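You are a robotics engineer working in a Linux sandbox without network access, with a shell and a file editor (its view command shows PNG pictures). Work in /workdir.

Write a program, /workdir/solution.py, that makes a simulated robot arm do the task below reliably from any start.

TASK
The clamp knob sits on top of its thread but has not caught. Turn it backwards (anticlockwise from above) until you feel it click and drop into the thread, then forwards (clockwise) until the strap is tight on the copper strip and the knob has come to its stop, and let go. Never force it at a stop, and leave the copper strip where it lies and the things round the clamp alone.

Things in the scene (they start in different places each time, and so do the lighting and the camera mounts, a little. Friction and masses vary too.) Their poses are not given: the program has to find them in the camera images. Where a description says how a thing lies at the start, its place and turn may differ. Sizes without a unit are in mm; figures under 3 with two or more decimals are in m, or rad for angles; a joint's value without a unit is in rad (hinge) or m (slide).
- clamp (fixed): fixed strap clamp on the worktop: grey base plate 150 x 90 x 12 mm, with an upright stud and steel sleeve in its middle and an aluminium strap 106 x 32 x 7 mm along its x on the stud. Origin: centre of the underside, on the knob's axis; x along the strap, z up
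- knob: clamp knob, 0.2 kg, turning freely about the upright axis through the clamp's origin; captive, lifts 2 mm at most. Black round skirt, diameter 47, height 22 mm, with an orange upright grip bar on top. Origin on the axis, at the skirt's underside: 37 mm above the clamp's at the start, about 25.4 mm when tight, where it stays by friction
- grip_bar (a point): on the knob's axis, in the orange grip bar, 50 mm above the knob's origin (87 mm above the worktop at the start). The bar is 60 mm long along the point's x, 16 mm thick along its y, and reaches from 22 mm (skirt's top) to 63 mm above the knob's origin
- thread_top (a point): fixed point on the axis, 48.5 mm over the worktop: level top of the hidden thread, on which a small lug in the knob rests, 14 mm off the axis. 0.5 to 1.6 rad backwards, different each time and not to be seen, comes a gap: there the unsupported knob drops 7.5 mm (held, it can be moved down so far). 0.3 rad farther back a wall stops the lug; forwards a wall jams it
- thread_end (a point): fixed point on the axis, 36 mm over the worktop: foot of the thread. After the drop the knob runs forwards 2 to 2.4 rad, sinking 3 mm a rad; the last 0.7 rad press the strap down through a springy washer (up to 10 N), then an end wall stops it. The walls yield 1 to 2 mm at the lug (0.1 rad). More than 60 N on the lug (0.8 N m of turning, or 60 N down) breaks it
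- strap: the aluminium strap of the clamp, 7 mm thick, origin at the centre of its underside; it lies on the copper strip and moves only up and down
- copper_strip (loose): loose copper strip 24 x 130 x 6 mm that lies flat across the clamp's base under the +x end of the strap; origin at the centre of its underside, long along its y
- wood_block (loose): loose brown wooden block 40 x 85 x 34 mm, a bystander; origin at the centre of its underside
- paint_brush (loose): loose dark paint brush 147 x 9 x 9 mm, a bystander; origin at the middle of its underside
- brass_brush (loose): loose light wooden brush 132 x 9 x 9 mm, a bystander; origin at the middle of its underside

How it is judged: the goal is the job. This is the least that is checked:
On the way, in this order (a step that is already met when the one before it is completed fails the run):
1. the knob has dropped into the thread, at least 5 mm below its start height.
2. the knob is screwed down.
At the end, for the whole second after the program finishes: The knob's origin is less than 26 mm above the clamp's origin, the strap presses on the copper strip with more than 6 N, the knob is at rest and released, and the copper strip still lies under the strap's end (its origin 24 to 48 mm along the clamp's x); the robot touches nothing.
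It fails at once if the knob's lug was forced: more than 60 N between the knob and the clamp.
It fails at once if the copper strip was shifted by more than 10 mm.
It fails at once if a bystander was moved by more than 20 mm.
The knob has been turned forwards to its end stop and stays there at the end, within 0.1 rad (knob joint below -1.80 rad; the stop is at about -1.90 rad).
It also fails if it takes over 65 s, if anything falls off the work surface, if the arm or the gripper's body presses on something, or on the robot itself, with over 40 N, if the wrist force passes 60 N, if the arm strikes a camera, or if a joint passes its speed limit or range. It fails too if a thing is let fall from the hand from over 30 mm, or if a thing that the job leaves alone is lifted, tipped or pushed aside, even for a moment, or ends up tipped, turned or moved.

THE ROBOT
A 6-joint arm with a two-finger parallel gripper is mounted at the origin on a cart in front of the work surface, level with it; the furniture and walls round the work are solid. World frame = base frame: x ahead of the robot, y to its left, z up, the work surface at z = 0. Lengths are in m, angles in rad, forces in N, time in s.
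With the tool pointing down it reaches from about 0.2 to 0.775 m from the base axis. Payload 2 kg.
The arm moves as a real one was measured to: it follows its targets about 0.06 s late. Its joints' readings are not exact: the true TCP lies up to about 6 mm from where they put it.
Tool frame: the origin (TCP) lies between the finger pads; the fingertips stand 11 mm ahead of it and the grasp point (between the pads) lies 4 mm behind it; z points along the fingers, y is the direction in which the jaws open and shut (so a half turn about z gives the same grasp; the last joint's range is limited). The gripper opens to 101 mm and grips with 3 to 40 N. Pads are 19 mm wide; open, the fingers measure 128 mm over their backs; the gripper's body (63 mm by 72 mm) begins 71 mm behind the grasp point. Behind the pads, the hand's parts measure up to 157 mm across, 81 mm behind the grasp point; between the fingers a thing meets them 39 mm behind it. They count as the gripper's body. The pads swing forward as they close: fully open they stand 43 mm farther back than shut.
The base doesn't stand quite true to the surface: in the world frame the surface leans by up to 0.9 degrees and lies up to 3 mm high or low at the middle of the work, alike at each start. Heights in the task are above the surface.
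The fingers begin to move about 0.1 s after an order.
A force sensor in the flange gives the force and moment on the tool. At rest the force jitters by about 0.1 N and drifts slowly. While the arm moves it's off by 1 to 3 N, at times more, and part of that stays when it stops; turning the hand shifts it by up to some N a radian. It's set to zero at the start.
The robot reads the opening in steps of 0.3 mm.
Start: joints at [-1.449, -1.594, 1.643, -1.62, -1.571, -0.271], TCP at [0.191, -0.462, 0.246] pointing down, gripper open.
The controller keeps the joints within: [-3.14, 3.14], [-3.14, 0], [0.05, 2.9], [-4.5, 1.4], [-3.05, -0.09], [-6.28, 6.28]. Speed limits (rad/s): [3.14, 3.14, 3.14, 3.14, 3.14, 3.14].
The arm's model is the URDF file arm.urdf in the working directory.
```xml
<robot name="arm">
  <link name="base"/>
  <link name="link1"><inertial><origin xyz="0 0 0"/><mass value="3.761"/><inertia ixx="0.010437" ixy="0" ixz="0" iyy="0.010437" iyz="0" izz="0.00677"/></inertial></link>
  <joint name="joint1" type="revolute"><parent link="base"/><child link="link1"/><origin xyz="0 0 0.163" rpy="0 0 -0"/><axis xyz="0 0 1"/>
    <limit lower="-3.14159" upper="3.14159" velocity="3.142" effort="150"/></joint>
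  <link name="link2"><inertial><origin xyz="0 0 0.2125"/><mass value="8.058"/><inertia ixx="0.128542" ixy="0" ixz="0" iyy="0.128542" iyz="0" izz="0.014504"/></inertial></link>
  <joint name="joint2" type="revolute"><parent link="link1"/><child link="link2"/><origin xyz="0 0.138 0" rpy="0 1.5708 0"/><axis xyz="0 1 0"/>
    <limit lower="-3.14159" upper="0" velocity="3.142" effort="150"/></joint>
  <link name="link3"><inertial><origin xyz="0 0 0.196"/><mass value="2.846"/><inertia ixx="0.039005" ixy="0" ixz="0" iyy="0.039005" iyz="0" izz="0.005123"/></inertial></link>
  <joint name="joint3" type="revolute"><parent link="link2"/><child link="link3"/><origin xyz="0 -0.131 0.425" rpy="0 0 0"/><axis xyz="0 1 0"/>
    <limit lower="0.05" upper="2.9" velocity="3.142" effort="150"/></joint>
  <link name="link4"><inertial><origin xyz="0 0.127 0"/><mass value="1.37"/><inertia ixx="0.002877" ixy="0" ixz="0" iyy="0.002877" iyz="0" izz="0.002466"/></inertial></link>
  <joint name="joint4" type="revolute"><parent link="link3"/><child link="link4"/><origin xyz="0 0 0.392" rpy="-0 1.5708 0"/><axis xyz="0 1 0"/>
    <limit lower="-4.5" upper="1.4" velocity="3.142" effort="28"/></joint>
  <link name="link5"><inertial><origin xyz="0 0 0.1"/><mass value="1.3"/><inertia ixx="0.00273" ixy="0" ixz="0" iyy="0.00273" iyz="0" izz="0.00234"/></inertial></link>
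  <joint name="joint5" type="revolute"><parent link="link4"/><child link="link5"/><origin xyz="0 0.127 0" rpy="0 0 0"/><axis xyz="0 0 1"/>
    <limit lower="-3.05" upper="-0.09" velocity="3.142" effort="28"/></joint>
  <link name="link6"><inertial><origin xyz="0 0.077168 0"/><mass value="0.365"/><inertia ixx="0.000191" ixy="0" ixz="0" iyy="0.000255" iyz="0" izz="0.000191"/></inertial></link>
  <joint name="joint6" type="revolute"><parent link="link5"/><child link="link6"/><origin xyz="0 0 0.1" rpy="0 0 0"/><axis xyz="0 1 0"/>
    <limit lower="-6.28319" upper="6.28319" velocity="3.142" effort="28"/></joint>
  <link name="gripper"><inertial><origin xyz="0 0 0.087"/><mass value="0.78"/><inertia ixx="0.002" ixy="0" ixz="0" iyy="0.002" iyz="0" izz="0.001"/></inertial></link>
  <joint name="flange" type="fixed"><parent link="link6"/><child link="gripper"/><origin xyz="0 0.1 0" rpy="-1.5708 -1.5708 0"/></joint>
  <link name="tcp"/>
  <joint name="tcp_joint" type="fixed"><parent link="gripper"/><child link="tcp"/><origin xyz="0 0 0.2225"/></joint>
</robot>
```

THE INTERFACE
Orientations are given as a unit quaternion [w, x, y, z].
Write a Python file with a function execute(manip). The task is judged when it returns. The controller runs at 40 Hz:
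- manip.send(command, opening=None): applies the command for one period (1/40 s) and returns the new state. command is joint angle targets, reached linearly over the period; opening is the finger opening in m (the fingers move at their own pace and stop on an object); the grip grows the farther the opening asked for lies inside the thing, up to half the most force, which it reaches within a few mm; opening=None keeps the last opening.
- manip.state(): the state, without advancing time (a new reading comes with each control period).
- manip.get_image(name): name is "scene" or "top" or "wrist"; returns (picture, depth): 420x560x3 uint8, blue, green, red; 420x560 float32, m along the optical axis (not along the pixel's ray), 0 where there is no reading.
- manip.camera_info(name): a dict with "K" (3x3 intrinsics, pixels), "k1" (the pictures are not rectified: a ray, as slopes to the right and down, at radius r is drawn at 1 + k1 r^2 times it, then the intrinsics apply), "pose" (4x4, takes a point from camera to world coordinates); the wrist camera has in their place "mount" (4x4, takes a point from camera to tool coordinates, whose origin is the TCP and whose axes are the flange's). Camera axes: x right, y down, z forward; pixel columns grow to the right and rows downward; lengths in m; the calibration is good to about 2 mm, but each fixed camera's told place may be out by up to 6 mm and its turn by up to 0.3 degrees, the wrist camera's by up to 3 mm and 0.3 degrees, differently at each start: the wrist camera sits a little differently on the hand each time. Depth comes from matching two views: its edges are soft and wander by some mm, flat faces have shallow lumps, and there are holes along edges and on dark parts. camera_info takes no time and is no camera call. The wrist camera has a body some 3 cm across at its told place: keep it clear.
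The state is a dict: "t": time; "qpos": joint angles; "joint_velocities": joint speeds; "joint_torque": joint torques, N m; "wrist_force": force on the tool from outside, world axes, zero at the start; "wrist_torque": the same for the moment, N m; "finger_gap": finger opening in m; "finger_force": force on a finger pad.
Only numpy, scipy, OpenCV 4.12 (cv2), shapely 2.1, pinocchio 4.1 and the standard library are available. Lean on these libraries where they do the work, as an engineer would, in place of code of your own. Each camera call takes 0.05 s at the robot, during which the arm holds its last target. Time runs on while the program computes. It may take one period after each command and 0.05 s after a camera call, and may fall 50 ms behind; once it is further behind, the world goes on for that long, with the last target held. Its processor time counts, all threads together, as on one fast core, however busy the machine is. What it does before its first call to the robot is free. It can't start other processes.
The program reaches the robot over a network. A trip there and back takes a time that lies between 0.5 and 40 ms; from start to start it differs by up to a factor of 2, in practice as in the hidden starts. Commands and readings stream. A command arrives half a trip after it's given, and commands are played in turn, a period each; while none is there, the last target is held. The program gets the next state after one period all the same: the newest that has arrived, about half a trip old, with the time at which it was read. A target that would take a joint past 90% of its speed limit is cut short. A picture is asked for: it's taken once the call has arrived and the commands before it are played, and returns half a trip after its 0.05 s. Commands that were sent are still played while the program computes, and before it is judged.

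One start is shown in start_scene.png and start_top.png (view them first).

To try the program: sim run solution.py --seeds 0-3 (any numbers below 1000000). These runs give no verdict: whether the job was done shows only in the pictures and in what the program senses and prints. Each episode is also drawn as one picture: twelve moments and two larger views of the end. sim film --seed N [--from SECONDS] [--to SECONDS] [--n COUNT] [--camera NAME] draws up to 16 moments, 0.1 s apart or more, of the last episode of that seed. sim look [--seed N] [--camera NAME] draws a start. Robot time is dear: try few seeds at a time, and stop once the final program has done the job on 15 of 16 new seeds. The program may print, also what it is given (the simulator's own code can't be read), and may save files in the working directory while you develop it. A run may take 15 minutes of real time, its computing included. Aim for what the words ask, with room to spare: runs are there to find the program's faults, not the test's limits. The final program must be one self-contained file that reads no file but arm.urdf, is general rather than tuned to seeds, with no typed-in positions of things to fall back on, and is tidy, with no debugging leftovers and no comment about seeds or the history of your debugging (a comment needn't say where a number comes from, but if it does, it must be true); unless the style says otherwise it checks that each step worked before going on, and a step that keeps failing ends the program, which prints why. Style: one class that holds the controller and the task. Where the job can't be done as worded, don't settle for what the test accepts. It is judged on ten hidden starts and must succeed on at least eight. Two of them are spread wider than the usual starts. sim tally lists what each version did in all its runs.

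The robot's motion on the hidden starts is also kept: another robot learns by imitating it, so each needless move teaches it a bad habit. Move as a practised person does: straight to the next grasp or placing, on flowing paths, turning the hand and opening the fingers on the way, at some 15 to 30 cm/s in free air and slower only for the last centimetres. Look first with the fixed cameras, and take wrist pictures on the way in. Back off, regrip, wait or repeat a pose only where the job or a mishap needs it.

View /workdir/start_scene.png

View /workdir/start_top.png

```bash
cd /workdir; ls -la; sim --help; nproc; python3 -V
```

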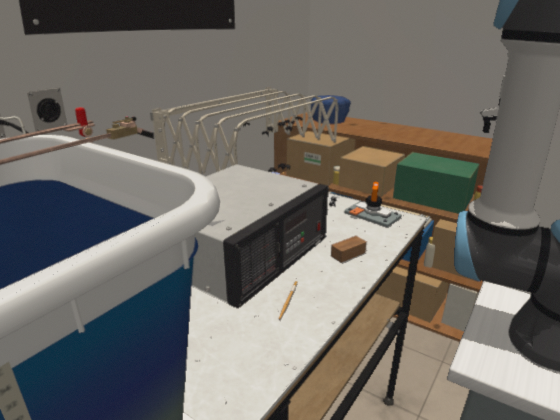

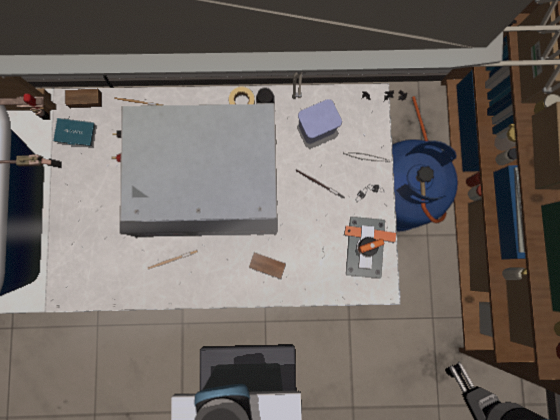

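```text
total 644
drwxr-xr-x  3 agent agent   4096 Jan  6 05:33 .
drwxr-xr-x 23 root  root    4096 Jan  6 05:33 ..
-rw-r--r--  1 agent agent   2854 Jan  1  1970 arm.urdf
drwxr-xr-x  2 agent agent   4096 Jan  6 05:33 pics
-rw-r--r--  1 agent agent 311540 Jan  1  1970 start_scene.png
-rw-r--r--  1 agent agent 323934 Jan  1  1970 start_top.png
usage: sim [-h] {run,look,film,tally} ...

positional arguments:
  {run,look,film,tally}

options:
  -h, --help            show this help message and exit
4
Python 3.13.15
```

```bash
cd /workdir; for c in run look film tally; do sim $c --help; done; ls pics
mkdir -p dev; cat > dev/grab.py <<'E'
import numpy as np, pickle, time
def execute(manip):
    d={'s':manip.state()}
    for n in ('scene','top','wrist'):
        d[n]=(manip.get_image(n),manip.camera_info(n))
        print(n,manip.camera_info(n))
    print(manip.state())
    pickle.dump(d,open('/workdir/dev/g_%d.pkl'%(time.time()*1000),'wb'))
E
sim run dev/grab.py --seeds 0-3; ls dev pics
```

```text
usage: sim run [-h] [--seeds SEEDS] [--film] program

positional arguments:
  program

options:
  -h, --help     show this help message and exit
  --seeds SEEDS
  --film
usage: sim look [-h] [--seed SEED] [--camera CAMERA]

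options:
  -h, --help       show this help message and exit
  --seed SEED
  --camera CAMERA
usage: sim film [-h] [--seed SEED] [--from START] [--to STOP] [--n N]
                [--camera CAMERA]

options:
  -h, --help       show this help message and exit
  --seed SEED
  --from START
  --to STOP
  --n N
  --camera CAMERA
usage: sim tally [-h] [program]

positional arguments:
  program

options:
  -h, --help  show this help message and exit
seed 0: ran (1.52 s)
  peaks (forces smoothed over 0.04 s; joint_speed as a share of its limit): {'wrist_N': 0.02, 'joint_speed': 0.0}
  printed:
    scene {'K': array([[403.26672205,   0.        , 286.26781924],
           [  0.        , 403.26672205, 206.79717333],
           [  0.        ,   0.        ,   1.        ]]), 'k1': -0.0850267159614338, 'pose': array([[-0.85452307, -0.19949629,  0.47957435,  0.10219252],
           [-0.51891751,  0.36822906, -0.77144797,  0.71007502],
           [-0.0226922 , -0.90807962, -0.41818235,  0.5171465 ],
           [ 0.        ,  0.        ,  0.        ,  1.        ]])}
    top {'K': array([[539.28287702,   0.        , 274.38730711],
           [  0.        , 539.28287702, 194.99570368],
           [  0.        ,   0.        ,   1.        ]]), 'k1': 0.031354030083023815, 'pose': array([[ 2.59958046e-03, -9.90718808e-01,  1.35902487e-01,
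             4.60999706e-01],
           [-9.99950735e-01, -1.27343937e-03,  9.84405869e-03,
            -8.23336795e-02],
           [-9.57963052e-03, -1.35921382e-01, -9.90673311e-01,
             1.38492013e+00],
           [ 0.00000000e+00,  0.00000000e+00,  0.00000000e+00,
             1.00000000e+00]])}
    wrist {'K': array([[328.5290165 ,   0.        , 277.75361959],
           [  0.        , 328.5290165 , 214.75007409],
           [  0.        ,   0.        ,   1.        ]]), 'k1': -0.06693586576724517, 'mount': array([[ 6.17358579e-04, -9.03252173e-01, -4.29109696e-01,
             9.85840374e-02],
           [ 9.99998470e-01,  1.25985233e-03, -1.21322526e-03,
             8.70553318e-03],
           [ 1.63646320e-03, -4.29108290e-01,  9.03251569e-01,
            -1.63203000e-01],
           [ 0.00000000e+00,  0.00000000e+00,  0.00000000e+00,
             1.00000000e+00]])}
    {'t': 0.2167, 'qpos': array([-1.4493  , -1.593888,  1.643388, -1.620312, -1.570812, -0.271308]), 'joint_velocities': array([ 0.00186501,  0.0014549 ,  0.00076385,  0.00049995, -0.00317507,
            0.0033199 ]), 'joint_torque': array([-6.07658621e-02, -2.10032785e+01, -2.25419133e+01, -2.41337592e+00,
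            1.34166630e-02, -8.20262495e-04]), 'wrist_force': array([-0.0360197 ,  0.0487988 , -0.03644872]), 'wrist_torque': array([-0.00223279,  0.01096447, -0.00371719]), 'finger_force': 0.0, 'finger_gap': 0.10075100000000001}
seed 1: ran (1.56 s)
  peaks (forces smoothed over 0.04 s; joint_speed as a share of its limit): {'wrist_N': 0.02, 'joint_speed': 0.0}
  printed:
    scene {'K': array([[403.26672205,   0.        , 286.26781924],
           [  0.        , 403.26672205, 206.79717333],
           [  0.        ,   0.        ,   1.        ]]), 'k1': -0.0850267159614338, 'pose': array([[-0.83289286, -0.23106772,  0.50288886,  0.11838599],
           [-0.55341776,  0.35475417, -0.75357698,  0.72842835],
           [-0.0042746 , -0.90595651, -0.42334919,  0.51989564],
           [ 0.        ,  0.        ,  0.        ,  1.        ]])}
    top {'K': array([[539.28287702,   0.        , 274.38730711],
           [  0.        , 539.28287702, 194.99570368],
           [  0.        ,   0.        ,   1.        ]]), 'k1': 0.031354030083023815, 'pose': array([[-0.01919639, -0.99358002,  0.11149097,  0.46073841],
           [-0.99979027,  0.01987201,  0.00495173, -0.09297142],
           [-0.00713549, -0.11137253, -0.99375311,  1.38031437],
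           [ 0.        ,  0.        ,  0.        ,  1.        ]])}
    wrist {'K': array([[328.5290165 ,   0.        , 277.75361959],
           [  0.        , 328.5290165 , 214.75007409],
           [  0.        ,   0.        ,   1.        ]]), 'k1': -0.06693586576724517, 'mount': array([[ 6.17358579e-04, -9.03252173e-01, -4.29109696e-01,
             9.85843435e-02],
           [ 9.99998470e-01,  1.25985233e-03, -1.21322526e-03,
             8.70744002e-03],
           [ 1.63646320e-03, -4.29108290e-01,  9.03251569e-01,
            -1.63205588e-01],
           [ 0.00000000e+00,  0.00000000e+00,  0.00000000e+00,
             1.00000000e+00]])}
    {'t': 0.2417, 'qpos': array([-1.449276, -1.593876,  1.643424, -1.620324, -1.570788, -0.271284]), 'joint_velocities': array([ 7.55028699e-04,  2.24441516e-03,  2.67565491e-03, -3.80411313e-03,
            8.24147662e-04, -1.71195543e-05]), 'joint_torque': array([-5.67816498e-02, -2.10037188e+01, -2.25493937e+01, -2.42184938e+00,
            1.06735076e-02,  1.39187806e-03]), 'wrist_force': array([-0.00118081,  0.06686571,  0.07727129]), 'wrist_torque': array([-0.00100011,  0.00294783, -0.00850284]), 'finger_force': 0.0, 'finger_gap': 0.10075100000000001}
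seed 2: ran (1.53 s)
  peaks (forces smoothed over 0.04 s; joint_speed as a share of its limit): {'wrist_N': 0.02, 'joint_speed': 0.0}
  printed:
    scene {'K': array([[403.26672205,   0.        , 286.26781924],
           [  0.        , 403.26672205, 206.79717333],
           [  0.        ,   0.        ,   1.        ]]), 'k1': -0.0850267159614338, 'pose': array([[-0.83901281, -0.23451728,  0.49097775,  0.09759865],
           [-0.54410468,  0.35704488, -0.75925559,  0.70967493],
           [ 0.00275746, -0.90416846, -0.42716718,  0.52577282],
           [ 0.        ,  0.        ,  0.        ,  1.        ]])}
    top {'K': array([[539.28287702,   0.        , 274.38730711],
           [  0.        , 539.28287702, 194.99570368],
           [  0.        ,   0.        ,   1.        ]]), 'k1': 0.031354030083023815, 'pose': array([[-0.0292939 , -0.9908203 ,  0.13197347,  0.44724879],
           [-0.99940281,  0.03145338,  0.01430774, -0.10083183],
           [-0.01832741, -0.13147553, -0.99114998,  1.40920626],
           [ 0.        ,  0.        ,  0.        ,  1.        ]])}
    wrist {'K': array([[328.5290165 ,   0.        , 277.75361959],
           [  0.        , 328.5290165 , 214.75007409],
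           [  0.        ,   0.        ,   1.        ]]), 'k1': -0.06693586576724517, 'mount': array([[ 6.17358579e-04, -9.03252173e-01, -4.29109696e-01,
             9.85826806e-02],
           [ 9.99998470e-01,  1.25985233e-03, -1.21322526e-03,
             8.71128316e-03],
           [ 1.63646320e-03, -4.29108290e-01,  9.03251569e-01,
            -1.63209744e-01],
           [ 0.00000000e+00,  0.00000000e+00,  0.00000000e+00,
             1.00000000e+00]])}
    {'t': 0.225, 'qpos': array([-1.449276, -1.593888,  1.6434  , -1.620288, -1.5708  , -0.271296]), 'joint_velocities': array([-8.74908130e-05,  2.57807678e-03, -2.51387708e-03,  5.72163934e-05,
           -2.28193440e-03, -1.30072601e-03]), 'joint_torque': array([-6.03570849e-02, -2.10093781e+01, -2.25381713e+01, -2.41881038e+00,
            1.32297354e-02,  1.51014224e-03]), 'wrist_force': array([-0.15729125, -0.014502  , -0.11204549]), 'wrist_torque': array([-0.0061196 , -0.01228323,  0.00042159]), 'finger_force': 0.0, 'finger_gap': 0.10075100000000001}
seed 3: ran (1.52 s)
  peaks (forces smoothed over 0.04 s; joint_speed as a share of its limit): {'wrist_N': 0.02, 'joint_speed': 0.0}
  printed:
    scene {'K': array([[403.26672205,   0.        , 286.26781924],
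           [  0.        , 403.26672205, 206.79717333],
           [  0.        ,   0.        ,   1.        ]]), 'k1': -0.0850267159614338, 'pose': array([[-0.83195163, -0.24866269,  0.49600742,  0.10718707],
           [-0.55443807,  0.33821043, -0.76040261,  0.72130115],
           [ 0.02132888, -0.90762359, -0.41924278,  0.53009329],
           [ 0.        ,  0.        ,  0.        ,  1.        ]])}
    top {'K': array([[539.28287702,   0.        , 274.38730711],
           [  0.        , 539.28287702, 194.99570368],
           [  0.        ,   0.        ,   1.        ]]), 'k1': 0.031354030083023815, 'pose': array([[-0.01250248, -0.99283578,  0.11883094,  0.46245659],
           [-0.99979713,  0.01428917,  0.01419545, -0.10119808],
           [-0.01579175, -0.11862936, -0.99281302,  1.40399281],
           [ 0.        ,  0.        ,  0.        ,  1.        ]])}
    wrist {'K': array([[328.5290165 ,   0.        , 277.75361959],
           [  0.        , 328.5290165 , 214.75007409],
           [  0.        ,   0.        ,   1.        ]]), 'k1': -0.06693586576724517, 'mount': array([[ 6.17358579e-04, -9.03252173e-01, -4.29109696e-01,
             9.85829083e-02],
           [ 9.99998470e-01,  1.25985233e-03, -1.21322526e-03,
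             8.70728090e-03],
           [ 1.63646320e-03, -4.29108290e-01,  9.03251569e-01,
            -1.63204740e-01],
           [ 0.00000000e+00,  0.00000000e+00,  0.00000000e+00,
             1.00000000e+00]])}
    {'t': 0.2167, 'qpos': array([-1.4493  , -1.5939  ,  1.643364, -1.620288, -1.570788, -0.271308]), 'joint_velocities': array([ 0.00332893,  0.00062176, -0.00295042, -0.00256938,  0.00214413,
            0.0004312 ]), 'joint_torque': array([-5.97480307e-02, -2.10046481e+01, -2.25424542e+01, -2.41617287e+00,
            1.31464229e-02,  1.05629823e-04]), 'wrist_force': array([0.07874473, 0.09079119, 0.02258307]), 'wrist_torque': array([-0.00412408,  0.00629284,  0.0033451 ]), 'finger_force': 0.0, 'finger_gap': 0.10075100000000001}
4 run
dev:
g_1799213612820.pkl
g_1799213612873.pkl
g_1799213612964.pkl
g_1799213612984.pkl
grab.py

pics:
```

```bash
cd /workdir; for s in 1 2 3 4 5 6 7 8; do sim look --seed $s --camera top; done; ls pics
cat > dev/v.py <<'E'
import pickle,glob,cv2,numpy as np
rows=[]
for f in sorted(glob.glob('dev/g_*.pkl')):
    d=pickle.load(open(f,'rb'))
    (im,dep),ci=d['top']
    v,u=np.mgrid[:420,:560]; K=ci['K']
    x=(u-K[0,2])/K[0,0];y=(v-K[1,2])/K[1,1]; r2=x*x+y*y; s=1/(1+ci['k1']*r2)
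    P=np.stack([x*s*dep,y*s*dep,dep],-1)@ci['pose'][:3,:3].T+ci['pose'][:3,3]
    h=cv2.applyColorMap(np.clip((P[...,2]+.02)/.14*255,0,255).astype('u1'),cv2.COLORMAP_JET);h[dep==0]=0
    c=(slice(170,320),slice(270,430))
    rows.append(np.vstack([cv2.resize(a[c],None,fx=3,fy=3,interpolation=0) for a in (im,h)]))
cv2.imwrite('dev/a.png',np.hstack(rows))
cv2.imwrite('dev/b.png',np.hstack([d['wrist'][0][0],d['scene'][0][0]]))
E
python3 dev/v.py
```

View /workdir/dev/a.png

View /workdir/dev/b.png

```text
picture: /workdir/pics/look_1.png
picture: /workdir/pics/look_2.png
picture: /workdir/pics/look_3.png
picture: /workdir/pics/look_4.png
picture: /workdir/pics/look_5.png
picture: /workdir/pics/look_6.png
picture: /workdir/pics/look_7.png
picture: /workdir/pics/look_8.png
look_1.png
look_2.png
look_3.png
look_4.png
look_5.png
look_6.png
look_7.png
look_8.png
```

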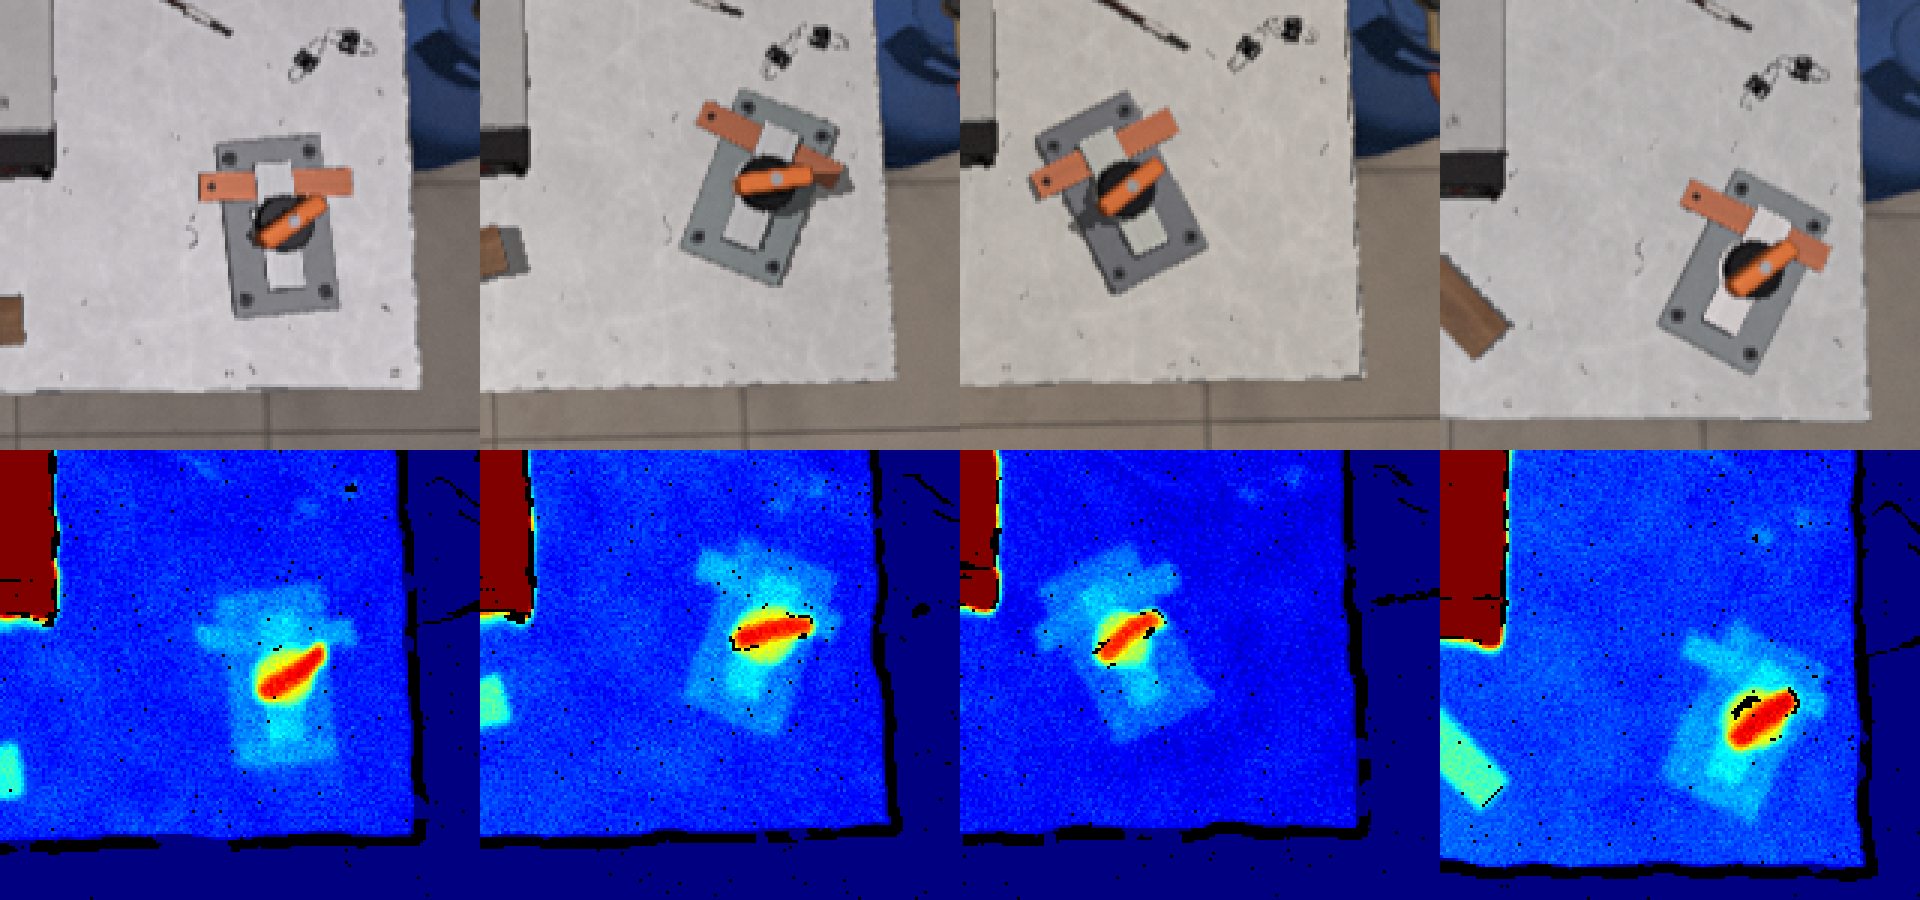

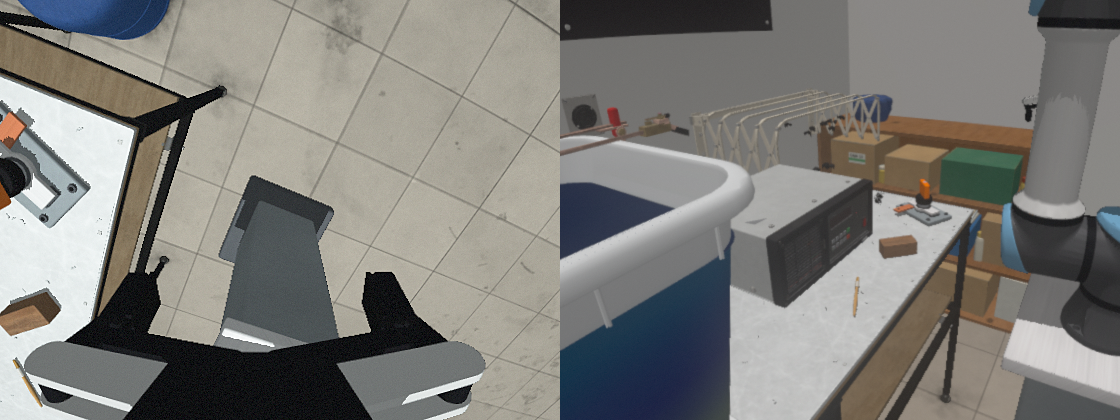

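```bash
cd /workdir; python3 -c "
import cv2,numpy as np
I=[cv2.resize(cv2.imread(f'pics/look_{i}.png'),(560,420)) for i in range(1,9)]
cv2.imwrite('dev/a.png',np.vstack([np.hstack(I[:4]),np.hstack(I[4:])]))
import pinocchio as pin
m=pin.buildModelFromUrdf('arm.urdf');d=m.createData()
pin.framesForwardKinematics(m,d,np.array([-1.449, -1.594, 1.643, -1.62, -1.571, -0.271]));print(d.oMf[m.getFrameId('tcp')])
"
```

View /workdir/dev/a.png

```text
  R =
    0.382777    -0.923841 -0.000181705
   -0.923841    -0.382777 -0.000221024
 0.000134638  0.000252469           -1
  p =   0.19147 -0.461893  0.246204
```

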